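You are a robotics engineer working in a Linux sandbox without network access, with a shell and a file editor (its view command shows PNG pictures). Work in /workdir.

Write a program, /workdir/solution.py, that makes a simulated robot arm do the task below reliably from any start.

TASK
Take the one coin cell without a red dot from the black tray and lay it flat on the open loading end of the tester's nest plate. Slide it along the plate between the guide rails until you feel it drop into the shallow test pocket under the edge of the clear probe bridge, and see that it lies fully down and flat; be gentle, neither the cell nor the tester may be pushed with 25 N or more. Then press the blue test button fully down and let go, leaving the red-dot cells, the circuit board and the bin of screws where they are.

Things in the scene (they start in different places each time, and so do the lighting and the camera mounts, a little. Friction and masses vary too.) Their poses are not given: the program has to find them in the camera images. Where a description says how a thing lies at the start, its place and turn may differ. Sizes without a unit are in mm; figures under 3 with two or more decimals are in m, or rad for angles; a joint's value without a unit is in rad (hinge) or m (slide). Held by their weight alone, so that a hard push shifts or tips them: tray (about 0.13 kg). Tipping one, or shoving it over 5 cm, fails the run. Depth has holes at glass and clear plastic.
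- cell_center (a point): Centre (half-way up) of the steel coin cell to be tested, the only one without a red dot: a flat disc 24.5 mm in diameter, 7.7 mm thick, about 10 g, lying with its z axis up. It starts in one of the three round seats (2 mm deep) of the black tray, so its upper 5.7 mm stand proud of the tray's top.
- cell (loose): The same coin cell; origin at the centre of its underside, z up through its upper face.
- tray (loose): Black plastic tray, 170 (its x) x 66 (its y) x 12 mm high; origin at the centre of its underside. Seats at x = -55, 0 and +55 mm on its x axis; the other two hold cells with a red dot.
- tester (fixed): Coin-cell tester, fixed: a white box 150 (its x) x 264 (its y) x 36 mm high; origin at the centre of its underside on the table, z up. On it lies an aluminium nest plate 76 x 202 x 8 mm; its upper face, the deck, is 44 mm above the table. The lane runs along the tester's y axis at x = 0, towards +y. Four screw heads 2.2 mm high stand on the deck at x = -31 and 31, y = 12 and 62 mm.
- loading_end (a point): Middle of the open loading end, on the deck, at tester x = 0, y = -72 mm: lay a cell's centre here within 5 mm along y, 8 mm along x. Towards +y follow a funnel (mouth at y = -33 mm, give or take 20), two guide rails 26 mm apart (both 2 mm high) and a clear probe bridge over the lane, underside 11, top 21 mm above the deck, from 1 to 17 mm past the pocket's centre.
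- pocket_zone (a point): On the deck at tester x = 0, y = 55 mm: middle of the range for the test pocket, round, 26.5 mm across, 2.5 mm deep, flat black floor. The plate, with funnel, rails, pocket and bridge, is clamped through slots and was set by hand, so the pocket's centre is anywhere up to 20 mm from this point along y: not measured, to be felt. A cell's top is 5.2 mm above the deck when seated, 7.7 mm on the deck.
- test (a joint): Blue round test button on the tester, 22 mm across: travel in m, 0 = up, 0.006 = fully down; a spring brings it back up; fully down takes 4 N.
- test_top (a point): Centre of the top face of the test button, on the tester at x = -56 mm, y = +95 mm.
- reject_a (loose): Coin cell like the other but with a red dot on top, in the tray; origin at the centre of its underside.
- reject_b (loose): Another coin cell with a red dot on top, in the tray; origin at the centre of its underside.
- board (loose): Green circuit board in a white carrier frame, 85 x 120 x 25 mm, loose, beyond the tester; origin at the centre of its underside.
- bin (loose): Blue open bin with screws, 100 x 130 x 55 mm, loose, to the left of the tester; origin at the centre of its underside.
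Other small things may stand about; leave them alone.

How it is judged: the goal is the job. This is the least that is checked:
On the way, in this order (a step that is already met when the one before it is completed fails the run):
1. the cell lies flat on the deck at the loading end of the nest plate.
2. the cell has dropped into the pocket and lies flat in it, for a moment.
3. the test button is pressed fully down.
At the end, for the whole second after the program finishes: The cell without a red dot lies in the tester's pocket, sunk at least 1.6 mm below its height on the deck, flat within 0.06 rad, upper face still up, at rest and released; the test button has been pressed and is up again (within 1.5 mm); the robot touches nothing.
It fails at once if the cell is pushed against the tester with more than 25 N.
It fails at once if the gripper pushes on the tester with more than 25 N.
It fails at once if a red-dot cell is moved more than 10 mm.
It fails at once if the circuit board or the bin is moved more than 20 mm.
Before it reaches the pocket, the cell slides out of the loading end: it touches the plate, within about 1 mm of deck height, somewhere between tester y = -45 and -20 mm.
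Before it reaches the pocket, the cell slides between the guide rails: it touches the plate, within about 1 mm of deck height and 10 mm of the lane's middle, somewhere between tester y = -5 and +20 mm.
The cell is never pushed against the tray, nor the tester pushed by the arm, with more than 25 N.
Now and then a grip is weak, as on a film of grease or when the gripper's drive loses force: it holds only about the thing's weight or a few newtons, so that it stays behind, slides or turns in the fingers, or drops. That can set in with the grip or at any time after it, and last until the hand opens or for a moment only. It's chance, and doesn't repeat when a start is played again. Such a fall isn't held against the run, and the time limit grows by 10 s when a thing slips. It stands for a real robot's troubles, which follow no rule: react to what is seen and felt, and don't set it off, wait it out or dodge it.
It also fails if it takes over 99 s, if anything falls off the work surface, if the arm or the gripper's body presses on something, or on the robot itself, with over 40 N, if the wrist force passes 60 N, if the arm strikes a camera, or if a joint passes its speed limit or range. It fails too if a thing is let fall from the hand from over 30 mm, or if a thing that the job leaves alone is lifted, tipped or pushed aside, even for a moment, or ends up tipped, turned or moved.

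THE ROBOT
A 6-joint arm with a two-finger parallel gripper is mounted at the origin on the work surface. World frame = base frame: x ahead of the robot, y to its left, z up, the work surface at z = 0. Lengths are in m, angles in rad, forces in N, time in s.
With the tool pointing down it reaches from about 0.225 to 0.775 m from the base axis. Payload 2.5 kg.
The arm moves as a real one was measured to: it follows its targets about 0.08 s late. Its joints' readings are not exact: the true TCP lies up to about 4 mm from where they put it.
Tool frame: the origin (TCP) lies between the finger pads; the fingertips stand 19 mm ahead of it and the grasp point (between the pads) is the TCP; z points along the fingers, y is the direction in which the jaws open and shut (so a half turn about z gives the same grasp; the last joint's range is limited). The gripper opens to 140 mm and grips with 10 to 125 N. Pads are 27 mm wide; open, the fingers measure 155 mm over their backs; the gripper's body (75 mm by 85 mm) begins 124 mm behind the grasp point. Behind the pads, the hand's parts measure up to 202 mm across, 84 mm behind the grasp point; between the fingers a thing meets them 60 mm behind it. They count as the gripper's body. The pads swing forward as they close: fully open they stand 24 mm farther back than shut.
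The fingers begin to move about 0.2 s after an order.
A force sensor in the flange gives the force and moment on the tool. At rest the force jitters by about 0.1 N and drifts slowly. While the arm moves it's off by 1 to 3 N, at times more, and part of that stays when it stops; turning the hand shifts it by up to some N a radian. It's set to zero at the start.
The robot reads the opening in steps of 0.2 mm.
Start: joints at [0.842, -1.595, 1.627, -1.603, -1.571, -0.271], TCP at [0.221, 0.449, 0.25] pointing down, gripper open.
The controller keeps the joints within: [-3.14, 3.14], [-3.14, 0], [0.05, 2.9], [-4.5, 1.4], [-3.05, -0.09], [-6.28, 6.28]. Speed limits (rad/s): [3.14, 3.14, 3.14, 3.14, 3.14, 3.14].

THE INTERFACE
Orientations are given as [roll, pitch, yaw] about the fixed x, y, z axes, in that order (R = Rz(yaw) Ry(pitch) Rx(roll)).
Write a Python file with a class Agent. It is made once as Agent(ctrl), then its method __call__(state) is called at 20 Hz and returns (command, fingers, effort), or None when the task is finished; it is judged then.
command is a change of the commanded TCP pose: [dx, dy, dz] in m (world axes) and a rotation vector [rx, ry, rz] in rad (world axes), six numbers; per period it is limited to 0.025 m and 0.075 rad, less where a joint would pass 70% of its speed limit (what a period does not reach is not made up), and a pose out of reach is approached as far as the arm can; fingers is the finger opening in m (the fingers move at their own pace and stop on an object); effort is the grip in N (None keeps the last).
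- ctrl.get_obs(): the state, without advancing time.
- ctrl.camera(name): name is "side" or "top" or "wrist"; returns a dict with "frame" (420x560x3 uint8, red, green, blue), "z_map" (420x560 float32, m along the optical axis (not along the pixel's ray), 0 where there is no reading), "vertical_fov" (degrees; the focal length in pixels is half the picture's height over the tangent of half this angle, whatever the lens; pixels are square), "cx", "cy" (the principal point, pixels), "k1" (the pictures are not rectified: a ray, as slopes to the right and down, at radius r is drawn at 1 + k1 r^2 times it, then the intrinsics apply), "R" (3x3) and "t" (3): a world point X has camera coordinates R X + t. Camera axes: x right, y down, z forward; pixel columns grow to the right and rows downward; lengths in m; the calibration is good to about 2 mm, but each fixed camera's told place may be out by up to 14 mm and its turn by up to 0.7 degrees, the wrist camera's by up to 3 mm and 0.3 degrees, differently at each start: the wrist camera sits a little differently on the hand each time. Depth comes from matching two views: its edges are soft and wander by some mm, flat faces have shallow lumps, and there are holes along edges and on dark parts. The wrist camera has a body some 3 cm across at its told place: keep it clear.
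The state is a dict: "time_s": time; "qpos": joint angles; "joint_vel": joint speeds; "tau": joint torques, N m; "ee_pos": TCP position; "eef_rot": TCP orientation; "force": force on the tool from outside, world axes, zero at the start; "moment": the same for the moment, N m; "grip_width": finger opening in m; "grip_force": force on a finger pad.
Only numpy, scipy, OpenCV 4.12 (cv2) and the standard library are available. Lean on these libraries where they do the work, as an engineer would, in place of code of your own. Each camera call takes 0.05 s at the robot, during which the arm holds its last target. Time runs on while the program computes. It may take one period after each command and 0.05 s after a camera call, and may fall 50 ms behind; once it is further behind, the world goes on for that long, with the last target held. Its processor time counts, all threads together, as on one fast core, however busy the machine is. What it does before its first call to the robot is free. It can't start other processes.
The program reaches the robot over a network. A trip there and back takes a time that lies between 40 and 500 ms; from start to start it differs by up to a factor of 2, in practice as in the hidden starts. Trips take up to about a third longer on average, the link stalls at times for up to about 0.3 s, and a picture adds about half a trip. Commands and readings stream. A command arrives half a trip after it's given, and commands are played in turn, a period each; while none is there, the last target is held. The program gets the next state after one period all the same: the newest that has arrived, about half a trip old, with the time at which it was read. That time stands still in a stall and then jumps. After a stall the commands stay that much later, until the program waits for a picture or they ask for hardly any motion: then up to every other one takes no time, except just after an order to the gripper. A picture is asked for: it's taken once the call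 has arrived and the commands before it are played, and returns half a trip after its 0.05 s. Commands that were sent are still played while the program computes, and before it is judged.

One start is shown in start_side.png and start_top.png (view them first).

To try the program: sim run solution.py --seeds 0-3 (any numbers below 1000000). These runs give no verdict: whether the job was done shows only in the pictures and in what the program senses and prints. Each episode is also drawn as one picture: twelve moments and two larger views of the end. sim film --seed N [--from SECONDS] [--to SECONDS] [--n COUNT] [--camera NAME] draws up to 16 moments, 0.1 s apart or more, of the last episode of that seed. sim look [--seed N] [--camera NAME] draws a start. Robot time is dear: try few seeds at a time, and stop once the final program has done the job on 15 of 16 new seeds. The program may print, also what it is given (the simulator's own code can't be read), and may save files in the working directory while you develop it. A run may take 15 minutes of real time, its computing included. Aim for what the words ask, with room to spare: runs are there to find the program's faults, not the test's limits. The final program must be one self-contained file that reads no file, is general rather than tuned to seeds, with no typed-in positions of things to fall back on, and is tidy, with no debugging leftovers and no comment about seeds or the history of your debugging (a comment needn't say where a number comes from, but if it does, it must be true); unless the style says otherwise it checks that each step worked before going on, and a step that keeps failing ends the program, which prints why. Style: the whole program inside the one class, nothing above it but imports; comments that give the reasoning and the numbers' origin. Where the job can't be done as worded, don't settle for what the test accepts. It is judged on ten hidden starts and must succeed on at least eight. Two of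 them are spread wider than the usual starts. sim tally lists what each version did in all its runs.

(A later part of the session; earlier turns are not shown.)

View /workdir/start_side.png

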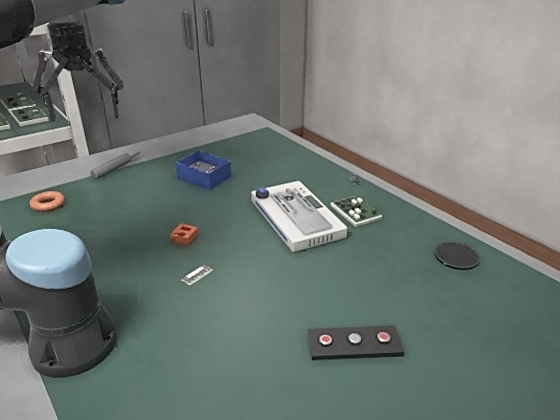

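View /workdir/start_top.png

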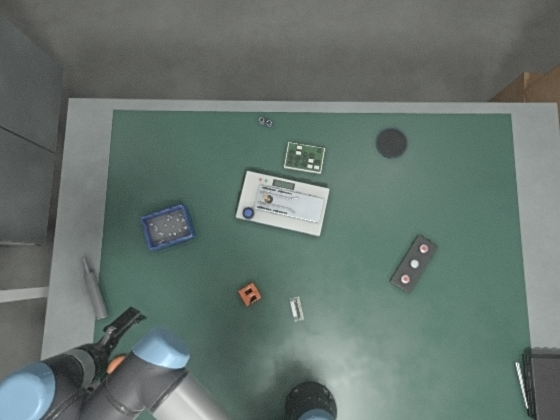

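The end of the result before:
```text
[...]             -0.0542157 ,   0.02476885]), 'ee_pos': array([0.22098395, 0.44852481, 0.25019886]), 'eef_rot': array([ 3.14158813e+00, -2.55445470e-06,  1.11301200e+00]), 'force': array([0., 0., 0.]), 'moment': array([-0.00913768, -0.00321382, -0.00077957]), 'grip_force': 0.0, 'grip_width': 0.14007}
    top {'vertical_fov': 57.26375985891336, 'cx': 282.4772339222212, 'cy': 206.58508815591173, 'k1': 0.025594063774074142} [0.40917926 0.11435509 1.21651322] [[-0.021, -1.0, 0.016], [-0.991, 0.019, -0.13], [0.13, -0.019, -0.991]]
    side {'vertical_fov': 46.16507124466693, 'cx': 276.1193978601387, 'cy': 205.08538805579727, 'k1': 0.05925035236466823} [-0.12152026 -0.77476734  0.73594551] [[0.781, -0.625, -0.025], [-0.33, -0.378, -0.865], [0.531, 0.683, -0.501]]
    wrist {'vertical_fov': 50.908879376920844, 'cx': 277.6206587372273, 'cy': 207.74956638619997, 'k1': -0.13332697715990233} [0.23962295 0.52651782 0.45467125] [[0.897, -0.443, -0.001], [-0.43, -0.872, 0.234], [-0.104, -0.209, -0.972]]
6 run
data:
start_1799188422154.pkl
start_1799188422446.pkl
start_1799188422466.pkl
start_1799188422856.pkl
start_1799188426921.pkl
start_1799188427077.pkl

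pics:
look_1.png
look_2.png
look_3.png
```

```bash
cd /workdir; cat > util.py <<'E'
import numpy as np, cv2, pickle, glob
def K(c):
    f=210/np.tan(np.radians(c['vertical_fov'])/2)
    return np.array([[f,0,c['cx']],[0,f,c['cy']],[0,0,1.]]), np.array([c['k1'],0,0,0.])
def cloud(c):
    k,d=K(c)
    u,v=np.meshgrid(np.arange(560.),np.arange(420.))
    r=cv2.undistortPoints(np.stack([u,v],-1).reshape(-1,1,2),k,d).reshape(420,560,2)
    r=np.dstack([r,np.ones((420,560))])
    P=(r*c['z_map'][...,None]-np.array(c['t']))@np.array(c['R'])
    P[c['z_map']<=0]=np.nan
    return P
def hm(c,lo,hi):
    z=cloud(c)[...,2]
    im=cv2.applyColorMap(np.uint8(np.clip(np.nan_to_num((z-lo)/(hi-lo)),0,1)*255),cv2.COLORMAP_TURBO)
    im[np.isnan(z)]=0
    return im
E
python3 -c "
from util import *
rows=[]
for f in sorted(glob.glob('data/start*')):
    c=pickle.load(open(f,'rb'))['top']
    rows.append(np.hstack([c['frame'][80:380,60:540,::-1],hm(c,-0.02,0.06)[80:380,60:540]]))
cv2.imwrite('pics/a.png',np.hstack([np.vstack(rows[:3]),np.vstack(rows[3:])]))
"
```

View /workdir/pics/a.png

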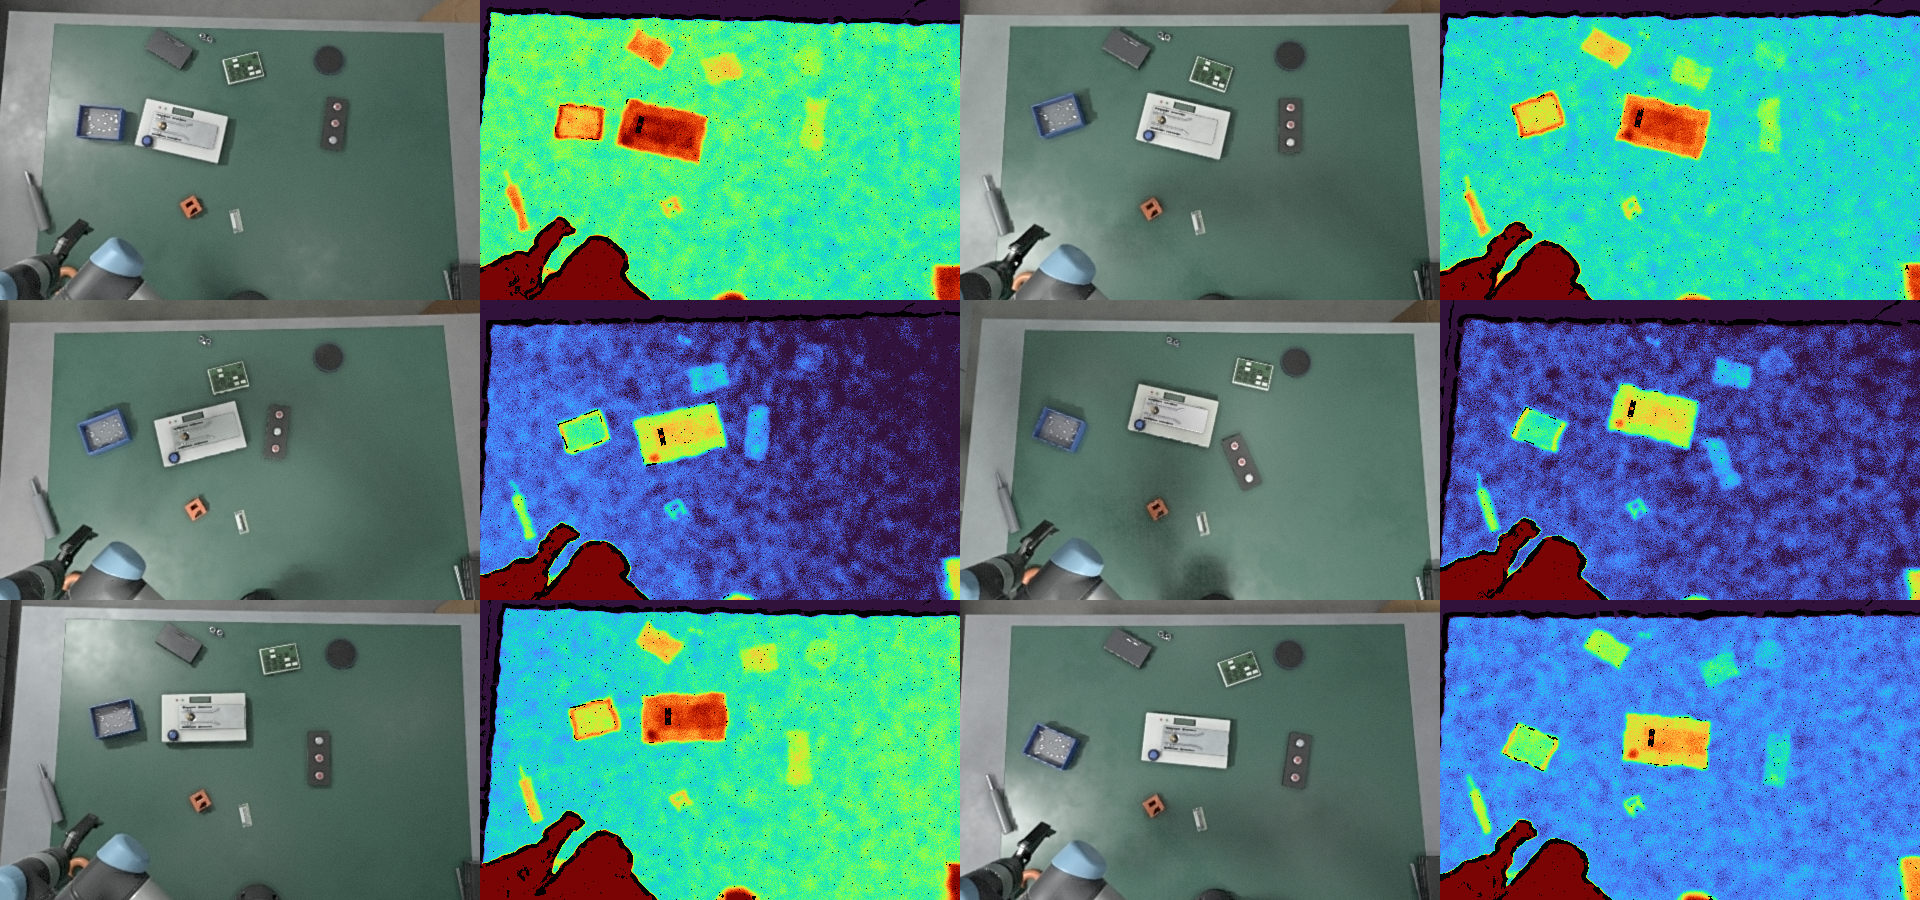

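```bash
cd /workdir; cat >> util.py <<'E'
def project(c,X):
    k,d=K(c)
    p=np.asarray(X)@np.array(c['R']).T+np.array(c['t'])
    s=p[...,:2]/p[...,2:]
    s=s*(1+c['k1']*(s**2).sum(-1,keepdims=True))
    return s*k[0,0]+k[:2,2]
def ortho(c,o,yaw,z,hx,hy,res):
    x,y=np.meshgrid(np.arange(-hx,hx+res/2,res),np.arange(-hy,hy+res/2,res))
    C,S=np.cos(yaw),np.sin(yaw)
    X=np.dstack([o[0]+C*x-S*y,o[1]+S*x+C*y,np.full_like(x,z)])
    uv=project(c,X).astype(np.float32)
    return cv2.remap(c['frame'],uv,None,cv2.INTER_LINEAR),X,uv
def coarse(c):
    P=cloud(c)
    Q=P[::4,::4].reshape(-1,3); Q=Q[np.abs(Q[:,2])<0.04]
    keep=np.ones(len(Q),bool)
    A=np.c_[Q[:,:2],np.ones(len(Q))]
    for tol in (0.015,0.008,0.006):
        w=np.linalg.lstsq(A[keep],Q[keep,2],rcond=None)[0]; keep=np.abs(A@w-Q[:,2])<tol
    H=np.nan_to_num(P[...,2]-P[...,:2]@w[:2]-w[2]).astype(np.float32)
    im,X,uv=ortho(c,(0.5,0),0,0.036,0.4,0.7,0.0025)
    h=cv2.remap(H,uv,None,cv2.INTER_NEAREST)
    m=((h>0.022)&(h<0.075)&(im.min(-1)>110)).astype(np.uint8)
    m=cv2.morphologyEx(m,cv2.MORPH_CLOSE,np.ones((3,3)))
    cs=cv2.findContours(m,cv2.RETR_EXTERNAL,cv2.CHAIN_APPROX_SIMPLE)[0]
    (u,v),(a,b),ang=cv2.minAreaRect(max(cs,key=cv2.contourArea))
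    if a>b: a,b,ang=b,a,ang+90
    ang=(ang+90)%180-90
    T=X[0,0,:2]+np.array([u,v])*0.0025
    im,X,uv=ortho(c,(0.5,0),0,0.018,0.4,0.7,0.0025)
    t=np.zeros((19,19),np.float32); cv2.circle(t,(9,9),5,1,-1)
    r=cv2.matchTemplate(cv2.copyMakeBorder(im[...,0].astype(np.float32),9,9,9,9,cv2.BORDER_REPLICATE),t,cv2.TM_CCOEFF_NORMED)
    pk=np.argwhere((r==cv2.dilate(r,np.ones((7,7))))&(r>0.6))
    pts=X[pk[:,0],pk[:,1],:2]; sc=r[pk[:,0],pk[:,1]]
    best=None
    import itertools
    for i,j in itertools.combinations(range(len(pts)),2):
        if abs(np.linalg.norm(pts[i]-pts[j])-0.11)<0.007:
            d=np.linalg.norm(pts-(pts[i]+pts[j])/2,axis=1);k=d.argmin()
            if d[k]<0.005 and (best is None or sc[[i,j,k]].sum()>best[0]): best=(sc[[i,j,k]].sum(),[i,k,j])
    red=[ (im[p[0]-1:p[0]+2,p[1]-1:p[1]+2].astype(float)@[1,-.5,-.5]).mean() for p in pk[best[1]]]
    return T,np.radians(ang),(a*2.5,b*2.5),pts[best[1]],red,sc[best[1]],np.sort(sc)[::-1][:8]
E
python3 -c "
from util import *
np.set_printoptions(precision=3,suppress=True,linewidth=200)
for f in sorted(glob.glob('data/start*')):
    c=pickle.load(open(f,'rb'))['top']
    print([np.array(x).ravel() for x in coarse(c)])
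"
cat util.py > probe1.py; cat >> probe1.py <<'E'
from scipy.spatial.transform import Rotation as Ro
import time
class Agent:
    def __init__(s, ctrl):
        s.c=ctrl; s.g=s.run(); s.log=[]; s.pics=[]; s.f=0.14; s.p=None
    def __call__(s, st):
        s.st=st
        if s.p is None: s.p=np.array(st['ee_pos']); s.yaw=st['eef_rot'][2]
        try: cmd=next(s.g)
        except StopIteration:
            fn='/workdir/data/survey_%d.pkl'%(time.time()*1000); print(fn)
            pickle.dump((s.log,s.pics),open(fn,'wb')); return None
        s.log.append((st,s.p.copy(),s.f))
        return cmd,s.f,20
    def step(s,d,dy=0):
        s.p=s.p+d; s.yaw+=dy
        return np.r_[d,0,0,dy]
    def wait(s,n):
        for i in range(n): yield np.zeros(6)
    def move(s,p,yaw=None,v=0.25):
        d=np.array(p)-s.p; dy=0 if yaw is None else yaw-s.yaw
        n=int(max(np.linalg.norm(d)/v,abs(dy)/0.7,0.5)*20)
        u=np.linspace(0,1,n+1); u=np.diff(u**3*(10-15*u+6*u*u))
        for a in u: yield s.step(d*a,dy*a)
    def snap(s,tag):
        yield from s.wait(8)
        c=s.c.camera('wrist'); yield np.zeros(6)
        s.pics.append((tag,c,s.st,s.p.copy()))
    def run(s):
        T,a,_,cells,red,_,_=coarse(s.c.camera('top'))
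        cell=cells[np.argmin(red)]
        Rz=np.array([[np.cos(a),-np.sin(a)],[np.sin(a),np.cos(a)]])
        W=lambda x,y,z: np.r_[T+Rz@[x,y],z]
        yield from s.snap('start')
        yield from s.move(W(0,-0.0,0.20),a+np.pi/2); yield from s.snap('tester')
        s.f=0.04
        yield from s.move(W(0,0.0,0.085)); yield from s.wait(20); yield from s.snap('pocket')
        s.f=0.0
        yield from s.move(W(0,-0.072,0.075)); yield from s.wait(10); yield from s.snap('load')
        f0=s.st['force'].copy()
        while s.st['force'][2]-f0[2]<3 and s.p[2]>0.05: yield s.step(np.array([0,0,-0.00015]))
        yield from s.wait(10); yield from s.snap('touch')
        for i in range(30): yield s.step(np.array([0,0,0.0001]))
        yield from s.move(s.p+[0,0,0.03])
        s.f=0.04
        yield from s.move(np.r_[cell,0.10]); yield from s.snap('tray')
        yield from s.move(np.r_[cell,0.055]); yield from s.snap('cell')
E
sim run probe1.py --seeds 0-1
```

```text
[array([0.57 , 0.219]), array([-0.212]), array([154.966, 266.135]), array([ 0.658, -0.283,  0.603, -0.273,  0.548, -0.265]), array([32.111, 33.611, -3.444]), array([0.896, 0.913, 0.904], dtype=float32), array([0.913, 0.904, 0.896, 0.664, 0.645, 0.628, 0.619, 0.615], dtype=float32)]
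[array([0.544, 0.184]), array([0.223]), array([152.475, 264.505]), array([ 0.603, -0.068,  0.548, -0.06 ,  0.495, -0.053]), array([33.556, -4.389, 37.833]), array([0.917, 0.895, 0.919], dtype=float32), array([0.919, 0.917, 0.895, 0.635], dtype=float32)]
[array([0.586, 0.171]), array([0.039]), array([152.677, 263.866]), array([ 0.41 , -0.198,  0.465, -0.198,  0.523, -0.198]), array([40.944, 36.333, -3.667]), array([0.924, 0.908, 0.898], dtype=float32), array([0.924, 0.908, 0.898, 0.665, 0.641, 0.63 , 0.62 , 0.615], dtype=float32)]
[array([0.583, 0.088]), array([-0.248]), array([153.489, 266.226]), array([ 0.64 , -0.25 ,  0.585, -0.248,  0.53 , -0.245]), array([41.5  , 39.278, -1.389]), array([0.916, 0.922, 0.919], dtype=float32), array([0.922, 0.919, 0.916, 0.622], dtype=float32)]
[array([0.609, 0.144]), array([-0.222]), array([151.429, 263.133]), array([ 0.415, -0.093,  0.465, -0.07 ,  0.515, -0.048]), array([-0.278, 43.778, 37.278]), array([0.909, 0.915, 0.901], dtype=float32), array([0.915, 0.909, 0.901, 0.653], dtype=float32)]
[array([0.521, 0.082]), array([-0.111]), array([152.396, 261.171]), array([ 0.508, -0.275,  0.455, -0.263,  0.403, -0.253]), array([-5.611, 37.5  , 31.611]), array([0.902, 0.908, 0.911], dtype=float32), array([0.911, 0.908, 0.902, 0.629, 0.607], dtype=float32)]
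seed 0: ran (19.82 s)
  peaks (forces smoothed over 0.04 s; joint_speed as a share of its limit): {'wrist_N': 14.51, 'joint_speed': 0.35}
  printed:
    /workdir/data/survey_1799188544600.pkl
seed 1: ran (19.92 s)
  peaks (forces smoothed over 0.04 s; joint_speed as a share of its limit): {'wrist_N': 17.42, 'joint_speed': 0.53}
  printed:
    /workdir/data/survey_1799188545120.pkl
seed 0 drawn, picture: /workdir/pics/film_8_0.png
seed 1 drawn, picture: /workdir/pics/film_8_1.png
2 run
```

```bash
cd /workdir; python3 -c "
from util import *
np.set_printoptions(precision=4,suppress=True,linewidth=200)
for n,f in enumerate(sorted(glob.glob('data/survey*'))):
    log,pics=pickle.load(open(f,'rb'))
    ims=[c['frame'][...,::-1] for t,c,s,p in pics[1:]]
    hs=[hm(c,0,0.07) for t,c,s,p in pics[1:]]
    cv2.imwrite('pics/s%d.png'%n,np.vstack([np.hstack(ims[:3]),np.hstack(ims[3:]),np.hstack([hs[0],hs[2],hs[5]])]))
    for t,c,s,p in pics: print(t,s['time_s'],s['ee_pos'],(s['ee_pos']-p)*1000,s['force'],s['grip_width'],s['grip_force'])
    for s,p,f in log:
        if p[2]<0.067 and f==0: print(round(s['time_s'],2),round(p[2]*1000,2),s['ee_pos']*1000,s['force'])
"
```

View /workdir/pics/s0.png

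View /workdir/pics/s1.png

```text
start 0.9083 [0.221  0.4485 0.2502] [0. 0. 0.] [ 0.1309 -0.1006  0.0355] 0.14007 0.0
tester 3.6833 [0.5833 0.0878 0.2   ] [-0.0059  0.0055  0.0015] [-1.6322  0.4179 -0.4915] 0.14007 0.0
pocket 5.9167 [0.5833 0.0878 0.085 ] [0.0003 0.0011 0.0019] [-2.0032  0.2542 -0.2326] 0.04002 0.0
load 7.6333 [0.5656 0.018  0.075 ] [-0.0042 -0.0033  0.0008] [-2.0783  0.8864 -0.0658] 0.0 0.0
touch 13.4167 [0.5657 0.0179 0.0621] [ 0.1083 -0.018   0.7325] [-7.8345  1.3243 12.9408] 0.0 6.570502008253243
tray 17.1667 [ 0.53  -0.245  0.1  ] [-0.0101  0.0019 -0.0036] [-2.2345  0.617  -0.4028] 0.04002 0.0
cell 18.3917 [ 0.53  -0.245  0.055] [-0.0067  0.0042 -0.0058] [-1.6949  0.2815 -0.0708] 0.04002 0.0
10.28 66.9 [565.6202  17.9617  67.7611] [-1.9696 -0.4098  0.396 ]
10.33 66.75 [565.6231  17.9583  67.5885] [-1.7883 -0.0817  0.1659]
10.38 66.6 [565.6186  17.9553  67.4601] [-1.834  -0.1313  0.522 ]
10.42 66.45 [565.6254  17.9578  67.3383] [-2.1    -0.0713  0.6255]
10.47 66.3 [565.6224  17.9545  67.1813] [-1.6261  0.3241  0.4713]
10.53 66.15 [565.6176  17.9555  67.013 ] [-2.0262  0.0721  0.2205]
10.58 66.0 [565.624   17.9542  66.8393] [-1.9374  0.0886  0.2593]
10.63 65.85 [565.6222  17.9652  66.6823] [-1.7913 -0.0901  0.5372]
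10.67 65.7 [565.6207  17.9588  66.5839] [-1.6223  0.0759  0.5256]
10.72 65.55 [565.6223  17.9545  66.409 ] [-2.0315 -0.1317  0.3646]
10.78 65.4 [565.6244  17.958   66.2366] [-2.1389 -0.1114  0.5092]
10.82 65.25 [565.6253  17.9606  66.1137] [-2.0179 -0.1151  0.4596]
10.88 65.1 [565.6248  17.958   65.9634] [-1.9949  0.2413  0.5938]
10.93 64.95 [565.6173  17.9623  65.8053] [-2.0787  0.2428  0.204 ]
10.96 64.8 [565.62    17.9657  65.7081] [-1.848   0.2983  0.1243]
11.03 64.65 [565.6211  17.9587  65.5101] [-1.9865  0.3337  0.3611]
11.07 64.5 [565.6246  17.954   65.3652] [-2.1916  0.3724 -0.0878]
11.12 64.35 [565.6208  17.9655  65.237 ] [-2.3474  0.0157  0.0248]
11.18 64.2 [565.6207  17.9588  65.0582] [-2.4193  0.0922 -0.1677]
11.23 64.05 [565.6215  17.9614  64.8835] [-2.0758  0.4647 -0.1278]
11.28 63.9 [565.6218  17.9586  64.7566] [-2.6526  0.1556 -0.1653]
11.33 63.75 [565.6235  17.9582  64.5819] [-2.5097  0.0958 -0.2206]
11.38 63.6 [565.6213  17.9654  64.4318] [-2.6352  0.0948 -0.1606]
11.43 63.45 [565.6208  17.9548  64.2858] [-2.2521  0.5039 -0.2913]
11.48 63.3 [565.6185  17.962   64.1356] [-2.3772  0.3241 -0.5024]
11.53 63.15 [565.616   17.9666  63.9789] [-2.4769  0.1669  0.1356]
11.57 63.0 [565.619   17.9552  63.886 ] [-2.2633  0.449  -0.2097]
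11.63 62.85 [565.6215  17.9614  63.6829] [-2.4805  0.1494  0.2419]
11.68 62.7 [565.6254  17.9539  63.5381] [-2.0967  0.3743  0.2045]
11.73 62.55 [565.6216  17.9614  63.3815] [-1.7962  0.2424 -0.1443]
11.78 62.4 [565.6156  17.9559  63.2303] [-1.6586  0.1879 -0.1413]
11.83 62.25 [565.6191  17.9552  63.0856] [-2.0796  0.2455 -0.3456]
11.88 62.1 [565.6234  17.9583  62.9409] [-2.0682  0.1386 -0.3277]
11.93 61.95 [565.6221  17.9613  62.8117] [-1.9633  0.1766 -0.0326]
11.98 61.8 [565.617   17.9624  62.6319] [-1.5394  0.2661 -0.1542]
12.03 61.65 [565.6164  17.9665  62.5052] [-1.8922 -0.0443 -0.5544]
12.07 61.5 [565.6188  17.9592  62.354 ] [-1.7365  0.4595 -0.3578]
12.12 61.35 [565.6438  17.9567  62.2517] [-2.5585  0.2833  2.548 ]
12.18 61.35 [565.6696  17.9461  62.207 ] [-3.8771  0.7593  4.9668]
12.22 61.35 [565.6808  17.9465  62.1765] [-4.9207  1.1185  6.7267]
12.28 61.35 [565.7024  17.9367  62.1401] [-5.6823  0.8106  8.7586]
12.32 61.35 [565.7158  17.9394  62.1038] [-6.7971  1.3063 10.9737]
12.38 61.35 [565.7383  17.9335  62.0765] [-7.7936  1.6271 13.3012]
12.43 61.35 [565.7405  17.9318  62.0792] [-8.0201  1.4958 13.2357]
12.47 61.35 [565.7408  17.9385  62.0788] [-7.9794  1.4148 13.3527]
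12.52 61.35 [565.736   17.9395  62.08  ] [-7.6335  1.2755 12.7199]
12.57 61.35 [565.7436  17.9379  62.0824] [-7.7508  1.2426 13.1825]
12.62 61.35 [565.7439  17.9311  62.0824] [-7.6338  1.2593 13.0424]
12.67 61.35 [565.7376  17.9392  62.0771] [-8.029   1.1647 13.0032]
12.72 61.35 [565.7368  17.9353  62.0771] [-7.843   1.4952 12.67  ]
12.78 61.35 [565.745   17.9308  62.089 ] [-7.836   1.2946 13.0911]
12.82 61.35 [565.744   17.9338  62.089 ] [-7.6895  1.386  12.9122]
12.88 61.35 [565.7402  17.9346  62.0878] [-7.6991  1.3678 13.0605]
12.92 61.35 [565.7436  17.9379  62.0824] [-7.8546  1.2654 12.863 ]
12.96 61.35 [565.738   17.9351  62.0837] [-7.6084  1.3414 13.06  ]
13.01 61.35 [565.7376  17.9392  62.0771] [-7.5496  1.1992 13.0403]
13.07 61.35 [565.7436  17.9379  62.0824] [-7.6649  1.2786 12.6031]
13.42 61.45 [565.735   17.9397  62.0825] [-7.8345  1.3243 12.9408]
13.47 61.55 [565.7376  17.9392  62.0771] [-7.6958  1.5208 12.7814]
13.5 61.65 [565.739   17.9349  62.0812] [-7.6764  1.2737 12.9171]
13.56 61.75 [565.737   17.9285  62.0771] [-7.8543  1.1141 13.1093]
13.6 61.85 [565.7368  17.9393  62.0962] [-7.6798  1.154  12.356 ]
13.66 61.95 [565.7233  17.9394  62.115 ] [-6.6262  0.9723 10.8197]
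13.7 62.05 [565.7195  17.9442  62.1403] [-6.162   1.0306  9.4744]
13.76 62.15 [565.7038  17.9447  62.1625] [-5.5289  0.9184  7.747 ]
13.8 62.25 [565.6921  17.9484  62.1789] [-5.1537  0.7196  6.6931]
13.87 62.35 [565.6732  17.9496  62.207 ] [-4.2503  0.6944  5.008 ]
13.91 62.45 [565.6685  17.9586  62.2353] [-3.6835  0.6857  3.991 ]
13.97 62.55 [565.6452  17.9607  62.2551] [-3.2471  0.4698  2.3327]
14.01 62.65 [565.641   17.9561  62.2834] [-2.7431  0.6277  1.266 ]
14.07 62.75 [565.6309  17.9555  62.3205] [-2.0872  0.5656 -0.0149]
14.12 62.85 [565.6207  17.9616  62.3667] [-1.743   0.1674  0.0025]
14.15 62.95 [565.6213  17.9614  62.4255] [-2.0728  0.804  -0.1022]
14.21 63.05 [565.62   17.955  62.532] [-1.9127  0.4244  0.1168]
14.27 63.15 [565.6212  17.9655  62.6426] [-2.3932  0.1987  0.0292]
14.32 63.25 [565.619   17.9659  62.7421] [-2.2107  0.5725  0.0199]
14.34 63.35 [565.6244  17.9541  62.7992] [-2.2213  0.3557 -0.1153]
14.41 63.45 [565.617   17.9556  62.9261] [-2.0917  0.4159 -0.0694]
14.46 63.55 [565.6224  17.9652  63.0284] [-1.8971  0.1237 -0.2455]
14.5 63.65 [565.625   17.9579  63.11  ] [-2.0208  0.5204 -0.066 ]
14.56 63.75 [565.6201  17.9617  63.2124] [-2.0778 -0.0006  0.0286]
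14.59 63.85 [565.6168  17.9596  63.2725] [-2.0392  0.4336 -0.4645]
14.66 63.95 [565.6211  17.9655  63.4101] [-2.2702  0.1929 -0.405 ]
14.7 64.05 [565.621   17.9615  63.4947] [-1.9306  0.0978 -0.1494]
14.76 64.15 [565.6211  17.9655  63.6078] [-1.9634  0.189  -0.4876]
14.82 64.25 [565.6232  17.9543  63.7317] [-2.1075  0.2117 -0.3701]
14.87 64.35 [565.6172  17.9623  63.8205] [-2.1498  0.355  -0.5268]
14.92 64.61 [565.617   17.9663  63.908 ] [-1.778  -0.0467 -0.502 ]
14.97 66.09 [565.6197  17.9618  64.0129] [-2.0564  0.1283 -0.2013]
start 1.0417 [0.221  0.4485 0.2502] [0. 0. 0.] [-0.1107 -0.1947 -0.1115] 0.14007 0.0
tester 3.4917 [0.5442 0.1837 0.2   ] [ 0.0026 -0.     -0.0008] [1.7445 3.5632 0.0821] 0.14007 0.0
pocket 5.8333 [0.5442 0.1837 0.085 ] [ 0.0046 -0.0038 -0.0025] [1.5486 3.4422 0.0049] 0.04002 0.0
load 7.65 [0.5601 0.1135 0.075 ] [ 0.0024 -0.0018 -0.002 ] [2.641  3.9287 0.1286] 0.0 0.0
touch 13.6 [0.5602 0.1135 0.0621] [0.1395 0.0119 0.8889] [-4.81    3.0509 16.3119] 0.0 7.864254901214736
tray 17.0667 [ 0.5475 -0.06    0.1   ] [-0.0032  0.0042 -0.0027] [1.804  3.6679 0.1166] 0.04002 0.0
cell 18.3833 [ 0.5475 -0.06    0.055 ] [0.0004 0.0097 0.0016] [2.102  4.1584 0.7227] 0.04002 0.0
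10.3 66.9 [560.1073 113.5195  67.9366] [2.2807 3.2067 0.4021]
10.35 66.75 [560.1128 113.5193  67.7904] [1.9992 3.0611 0.6145]
10.38 66.6 [560.1105 113.5233  67.6845] [2.3608 3.2132 0.5079]
10.45 66.45 [560.1066 113.5234  67.4793] [2.3435 3.5427 0.7282]
10.5 66.3 [560.1143 113.5126  67.3398] [2.3405 3.4266 0.6776]
10.53 66.15 [560.1056 113.5234  67.2352] [2.4925 3.3888 0.2993]
10.6 66.0 [560.1078 113.5167  67.0289] [2.6598 3.3828 0.4206]
10.65 65.85 [560.1102 113.5166  66.8882] [2.3925 3.5326 0.5856]
10.69 65.7 [560.1103 113.5166  66.7601] [2.3774 3.2989 0.3186]
10.75 65.55 [560.1143 113.5164  66.5906] [2.5791 3.5326 0.414 ]
10.78 65.4 [560.1051 113.5196  66.5028] [2.3976 3.3225 0.2652]
10.85 65.25 [560.1071 113.5167  66.2798] [2.4101 3.635  0.4929]
10.9 65.1 [560.1071 113.5167  66.135 ] [2.7851 3.4405 0.66  ]
10.95 64.95 [560.1054 113.5195  65.9811] [2.6802 3.622  0.4824]
10.97 64.8 [560.1061 113.5234  65.9288] [2.6073 3.5283 0.4786]
11.05 64.65 [560.1105 113.5166  65.6836] [2.5925 3.6953 0.3816]
11.09 64.5 [560.105  113.5235  65.5545] [2.5671 3.3464 0.247 ]
11.15 64.35 [560.1098 113.5166  65.385 ] [ 2.6884  3.4913 -0.1454]
11.19 64.2 [560.1115 113.5232  65.2679] [2.5943 3.6321 0.3554]
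11.25 64.05 [560.109  113.5166  65.0865] [2.6146 3.3779 0.2614]
11.3 63.9 [560.1124 113.5165  64.9339] [ 2.4507  3.333  -0.0358]
11.34 63.75 [560.109  113.5127  64.8114] [2.4031 3.3397 0.0185]
11.38 63.6 [560.1146 113.5231  64.6956] [2.9217 3.3079 0.3256]
11.44 63.45 [560.1107 113.5166  64.5076] [2.7103 2.8874 0.1789]
11.5 63.3 [560.1024 113.5236  64.3317] [2.7092 3.1807 0.1635]
11.55 63.15 [560.1055 113.5234  64.1791] [2.9009 3.2825 0.4061]
11.59 63.0 [560.1123 113.5165  64.0566] [2.536  3.0429 0.2438]
11.65 62.85 [560.1052 113.5168  63.8809] [2.7482 3.109  0.1025]
11.7 62.7 [560.1093 113.5166  63.735 ] [2.4647 2.9294 0.0698]
11.73 62.55 [560.113  113.5126  63.6414] [ 2.6648  3.0735 -0.1804]
11.79 62.4 [560.1147 113.5164  63.4655] [ 2.6015  3.0897 -0.1248]
11.85 62.25 [560.1101 113.5166  63.2843] [2.4507 2.8336 0.2706]
11.9 62.1 [560.1038 113.5129  63.132 ] [2.4511 3.1977 0.1452]
11.94 61.95 [560.109  113.5166  63.0096] [2.5099 2.8176 0.0742]
11.97 61.8 [560.1039 113.5129  62.9328] [2.7471 2.7288 0.0769]
12.05 61.65 [560.1102 113.5166  62.6868] [2.5018 2.7498 0.138 ]
12.1 61.5 [560.1062 113.5195  62.5357] [ 2.6453  3.0102 -0.1277]
12.14 61.35 [560.1115 113.5166  62.4067] [ 2.3681  2.959  -0.0162]
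12.2 61.2 [560.1257 113.516   62.2671] [1.6583 3.1983 2.4985]
12.25 61.2 [560.1546 113.5166  62.2333] [0.6754 3.1403 4.9961]
12.29 61.2 [560.1619 113.5191  62.2016] [-0.2224  3.0902  7.0787]
12.35 61.2 [560.1856 113.5238  62.1713] [-1.413   2.7713  9.4337]
12.4 61.2 [560.2021 113.5287  62.1456] [-2.5774  2.7277 11.7009]
12.45 61.2 [560.2215 113.5269  62.1171] [-3.43    2.8364 14.018 ]
12.48 61.2 [560.2343 113.5292  62.0911] [-4.4048  2.9156 15.4302]
12.54 61.2 [560.2451 113.5277  62.0793] [-5.0134  2.9681 16.3444]
12.58 61.2 [560.2432 113.5305  62.0815] [-4.8284  3.08   16.0698]
12.64 61.2 [560.2438 113.5305  62.0811] [-5.0313  2.9144 16.1753]
12.7 61.2 [560.2477 113.5409  62.0889] [-4.8629  3.0017 16.3279]
12.75 61.2 [560.2488 113.537   62.0956] [-4.9811  2.9143 16.0454]
12.8 61.2 [560.2489 113.5303  62.0889] [-4.6716  3.0704 16.2866]
12.85 61.2 [560.2489 113.5303  62.0889] [-4.6567  3.212  16.3508]
12.89 61.2 [560.2489 113.5303  62.0889] [-4.7648  2.8792 15.9996]
12.95 61.2 [560.2489 113.5303  62.0889] [-5.0665  3.1407 16.5857]
12.99 61.2 [560.2428 113.5305  62.0836] [-4.7362  3.1158 16.2827]
13.04 61.2 [560.2501 113.5303  62.0956] [-4.8685  3.0494 16.1588]
13.1 61.2 [560.2501 113.5303  62.0956] [-4.7412  2.7865 16.1759]
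13.15 61.2 [560.2476 113.537   62.0889] [-5.0372  2.8537 16.1091]
13.6 61.3 [560.2489 113.5303  62.0889] [-4.81    3.0509 16.3119]
13.65 61.4 [560.2488 113.537   62.0956] [-4.7064  3.0766 16.2364]
13.69 61.5 [560.2527 113.5263  62.0901] [-4.8037  3.0638 16.22  ]
13.75 61.6 [560.2527 113.5368  62.0968] [-4.9222  2.9615 16.2893]
13.8 61.7 [560.2414 113.5372  62.0836] [-4.8533  3.1292 16.2917]
13.83 61.8 [560.245  113.5304  62.0877] [-4.6084  2.7804 15.8652]
13.88 61.9 [560.2447 113.5304  62.114 ] [-4.0657  2.8404 14.7486]
13.93 62.0 [560.236  113.5319  62.1412] [-3.4457  3.166  12.8206]
13.99 62.1 [560.2191 113.5297  62.1568] [-2.2536  2.9985 11.0325]
14.04 62.2 [560.2081 113.534   62.1677] [-2.0119  3.0434 10.2096]
14.09 62.3 [560.2062 113.5313  62.1811] [-1.8438  3.02    9.3893]
14.15 62.4 [560.1895 113.5292  62.2059] [-0.7698  3.0433  7.4144]
14.2 62.5 [560.1756 113.5308  62.2253] [-0.1112  3.2424  6.0031]
14.24 62.6 [560.1732 113.5242  62.2482] [0.3051 3.3841 4.891 ]
14.28 62.7 [560.1602 113.5219  62.2576] [0.6988 3.2893 3.8308]
14.34 62.8 [560.1414 113.5238  62.2857] [1.3271 3.2758 2.2932]
14.38 62.9 [560.1312 113.5214  62.3063] [1.6801 2.9581 1.2096]
14.44 63.0 [560.1185 113.5191  62.349 ] [ 2.0409  3.1215 -0.1171]
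14.49 63.1 [560.1093 113.5127  62.4118] [2.2917 3.1464 0.6077]
14.55 63.2 [560.1076 113.5167  62.5191] [2.1645 3.2544 0.156 ]
14.59 63.3 [560.1111 113.5166  62.5987] [2.3762 3.3639 0.1685]
14.64 63.4 [560.1022 113.5236  62.6911] [2.1567 3.4888 0.39  ]
14.68 63.5 [560.1104 113.5166  62.7649] [ 2.459   3.3478 -0.1046]
14.74 63.6 [560.1122 113.5193  62.8968] [2.1524 3.1262 0.5095]
14.79 63.7 [560.1061 113.5168  62.9891] [2.4504 3.0992 0.2369]
14.84 63.8 [560.1136 113.5165  63.0959] [2.3719 3.3903 0.4172]
14.89 63.9 [560.1057 113.5195  63.195 ] [ 2.3846  3.4386 -0.0783]
14.94 64.0 [560.1082 113.5128  63.2873] [1.9506 3.5474 0.1282]
15.0 64.1 [560.1149 113.5164  63.4133] [2.3368 3.2188 0.1771]
15.05 64.2 [560.1069 113.5195  63.5124] [1.9023 3.6281 0.1065]
15.08 64.46 [560.1086 113.5233  63.5784] [2.1923 3.0658 0.2302]
15.15 65.94 [560.1118 113.5126  63.7128] [1.9917 2.9611 0.0172]
```

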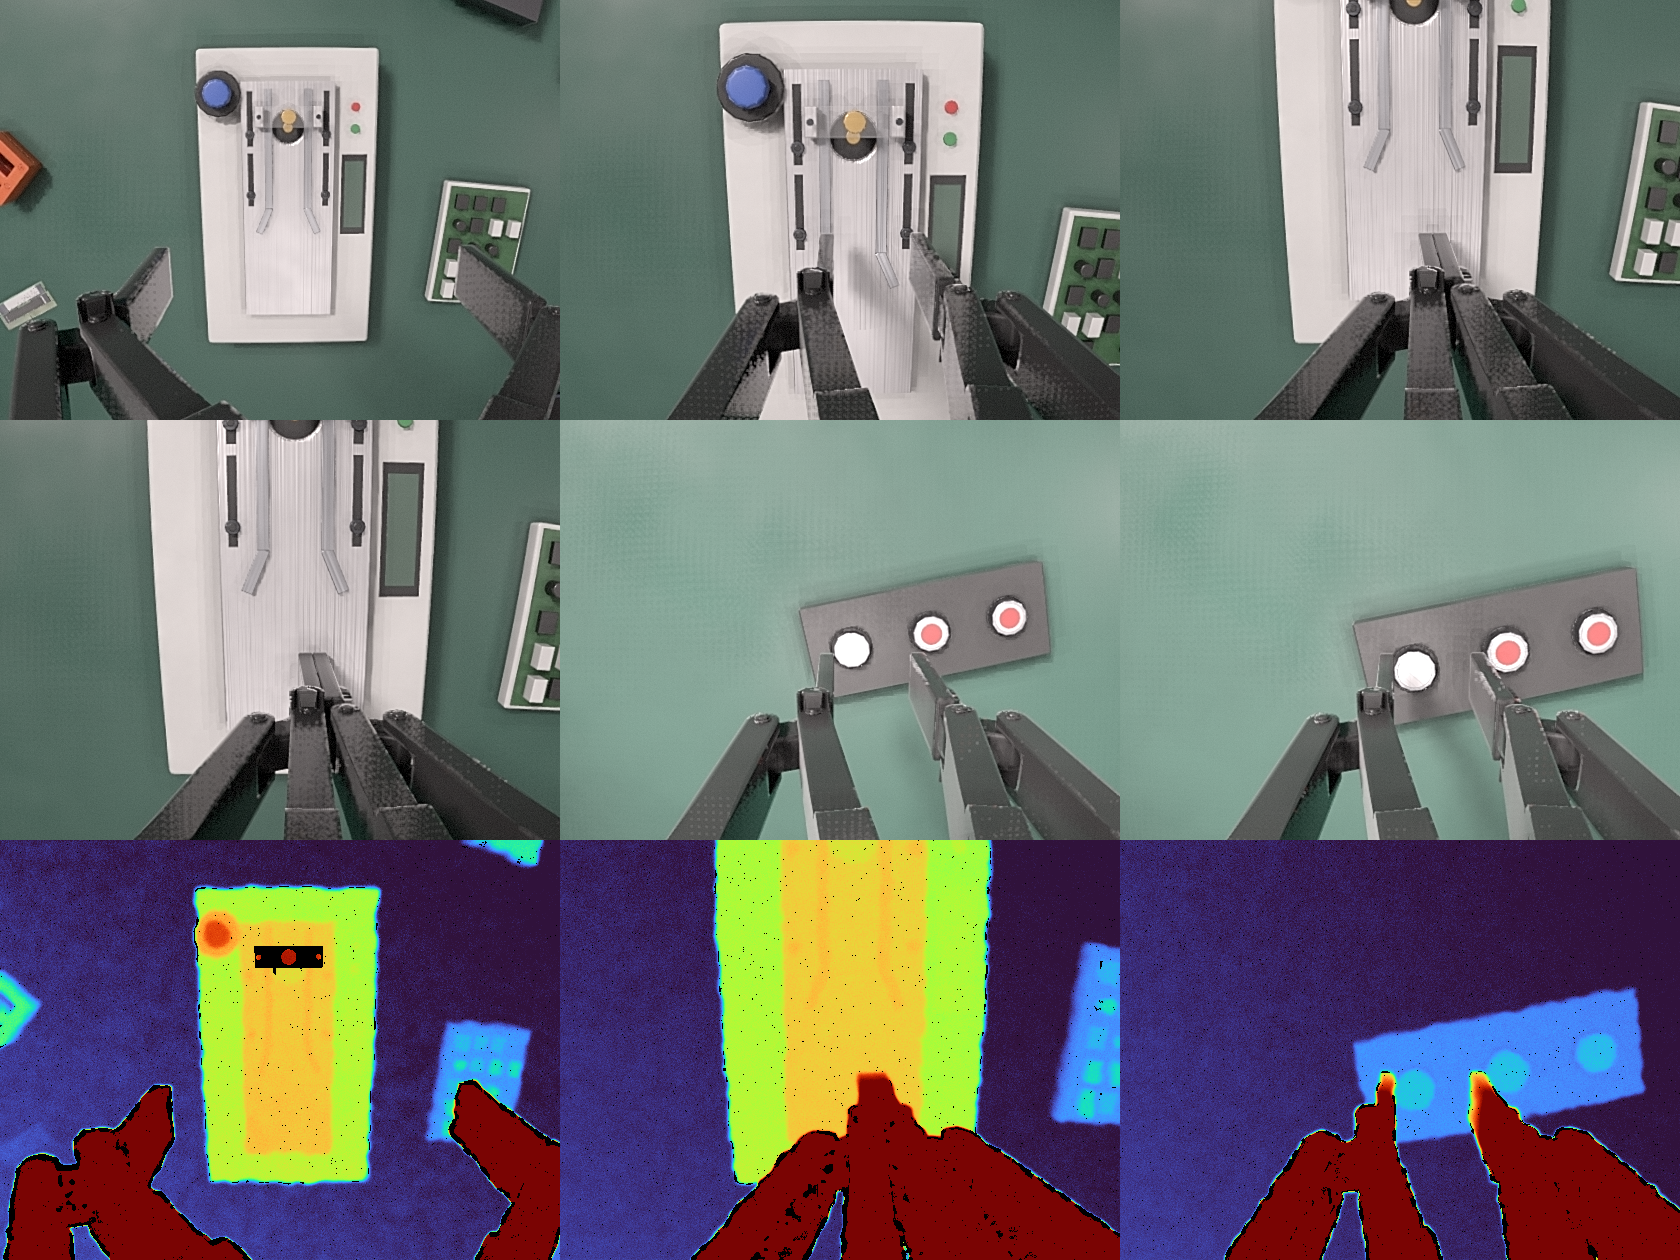

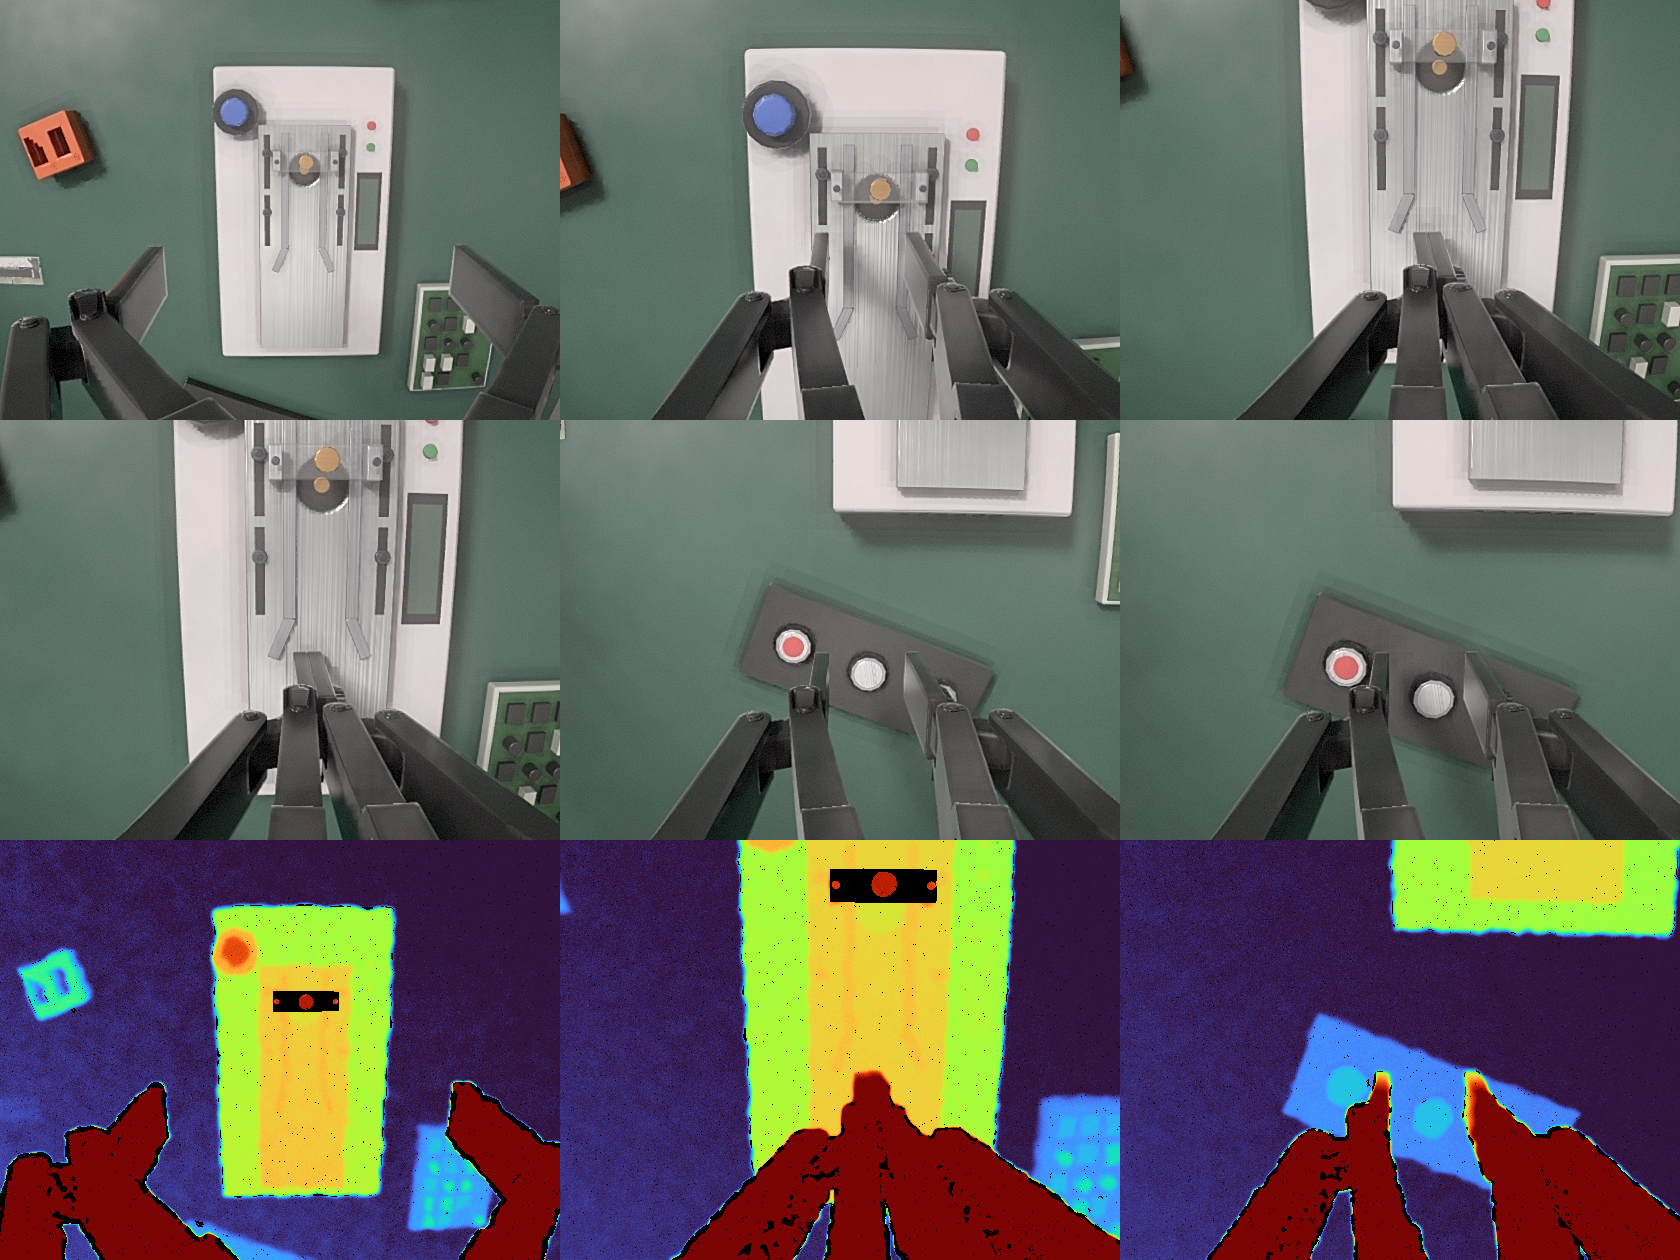

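```bash
cd /workdir; cat > an1.py <<'E'
from util import *
from scipy.spatial.transform import Rotation as Ro
np.set_printoptions(precision=2,suppress=True,linewidth=200)
rows=[]
for n,f in enumerate(sorted(glob.glob('data/survey*'))):
    log,pics=pickle.load(open(f,'rb'))
    row=[]
    for t,c,s,p in pics:
        P=cloud(c); z=P[...,2]*1000
        h,e=np.histogram(z[np.isfinite(z)],bins=np.arange(-10,70,0.25))
        h=cv2.GaussianBlur(h.astype(np.float32),(1,0),0,sigmaY=2).ravel()
        pk=[e[i]+.125 for i in range(1,len(h)-1) if h[i]>h[i-1] and h[i]>=h[i+1] and h[i]>25]
        Rt=Ro.from_euler('xyz',s['eef_rot']).as_matrix()
        print(t,np.array(pk), 'cam in tool',Rt.T@(-np.array(c['R']).T@c['t']-s['ee_pos'])*1000)
        if t in('start','pocket','load','cell'):
            w=s['grip_width']; tip=0.019-(0.024 if w>0.1 else 0)
            for sg in ((-1,1) if w>0.1 else (0,)):
                ctr=project(c,s['ee_pos']+Rt@[0.0135,sg*w/2,tip]).astype(int)+[0,25]
                S=4 ; H=60 if sg==0 else 40
                im=cv2.resize(c['frame'][ctr[1]-50:ctr[1]+50,ctr[0]-H:ctr[0]+H,::-1],None,fx=S,fy=S,interpolation=cv2.INTER_CUBIC)
                for y in (-w/2-.0075,-w/2,w/2,w/2+.0075):
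                    for x,zz in ((.0135,tip),(-.0135,tip),(.0135,tip-.03),(.0135,tip-.06)):
                        q=(project(c,s['ee_pos']+Rt@[x,y,zz])-ctr+[H,50]+.5)*S
                        cv2.circle(im,tuple(q.astype(int)),2,(0,0,255),-1)
                row.append(im)
    rows.append(np.hstack(row))
cv2.imwrite('pics/a.png',np.vstack(rows))
E
python3 an1.py
```

View /workdir/pics/a.png

```text
start [ 1.38  9.38 10.62 12.38 14.38 15.62 22.88 27.38] cam in tool [  78.2   -17.75 -204.47]
tester [ 2.12  9.38 14.12 20.62 25.38 27.88 37.12 45.12 58.62] cam in tool [  78.2   -17.75 -204.47]
pocket [ 1.62  7.38 13.88 16.88 22.88 26.12 27.88 30.38 36.38 44.62 54.12 58.12 64.88] cam in tool [  78.2   -17.75 -204.47]
load [ 1.88 13.12 16.38 21.88 26.38 29.38 36.38 44.38] cam in tool [  78.21  -17.75 -204.47]
touch [ 1.88  7.38 12.88 16.12 21.88 26.88 36.38 44.12] cam in tool [  78.2   -17.74 -204.47]
tray [ 1.88 12.38 18.12] cam in tool [  78.2   -17.75 -204.47]
cell [ 1.62 12.12 18.12] cam in tool [  78.2   -17.75 -204.47]
start [ 1.12 11.12 13.38 15.62 21.88 27.88] cam in tool [  78.2   -17.75 -204.47]
tester [ 0.88 14.88 23.38 26.62 36.38 44.88 57.88] cam in tool [  78.2   -17.75 -204.47]
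pocket [ 0.62 11.12 13.38 18.62 20.62 23.38 26.12 35.62 44.62 51.62 54.62 57.88 64.62] cam in tool [  78.2   -17.75 -204.47]
load [ 1.38  7.88 13.62 16.62 22.38 27.38 30.38 35.88 43.88 64.12] cam in tool [  78.2   -17.75 -204.47]
touch [ 1.12  6.12 13.62 16.62 22.88 27.38 35.88 43.62 64.12] cam in tool [  78.2   -17.75 -204.47]
tray [ 1.12 12.12 18.38 22.88 24.38 30.12 35.12 42.88] cam in tool [  78.19  -17.75 -204.47]
cell [ 0.88 12.12 18.38 22.88 24.88 29.62 34.88 42.88] cam in tool [  78.2   -17.75 -204.47]
```

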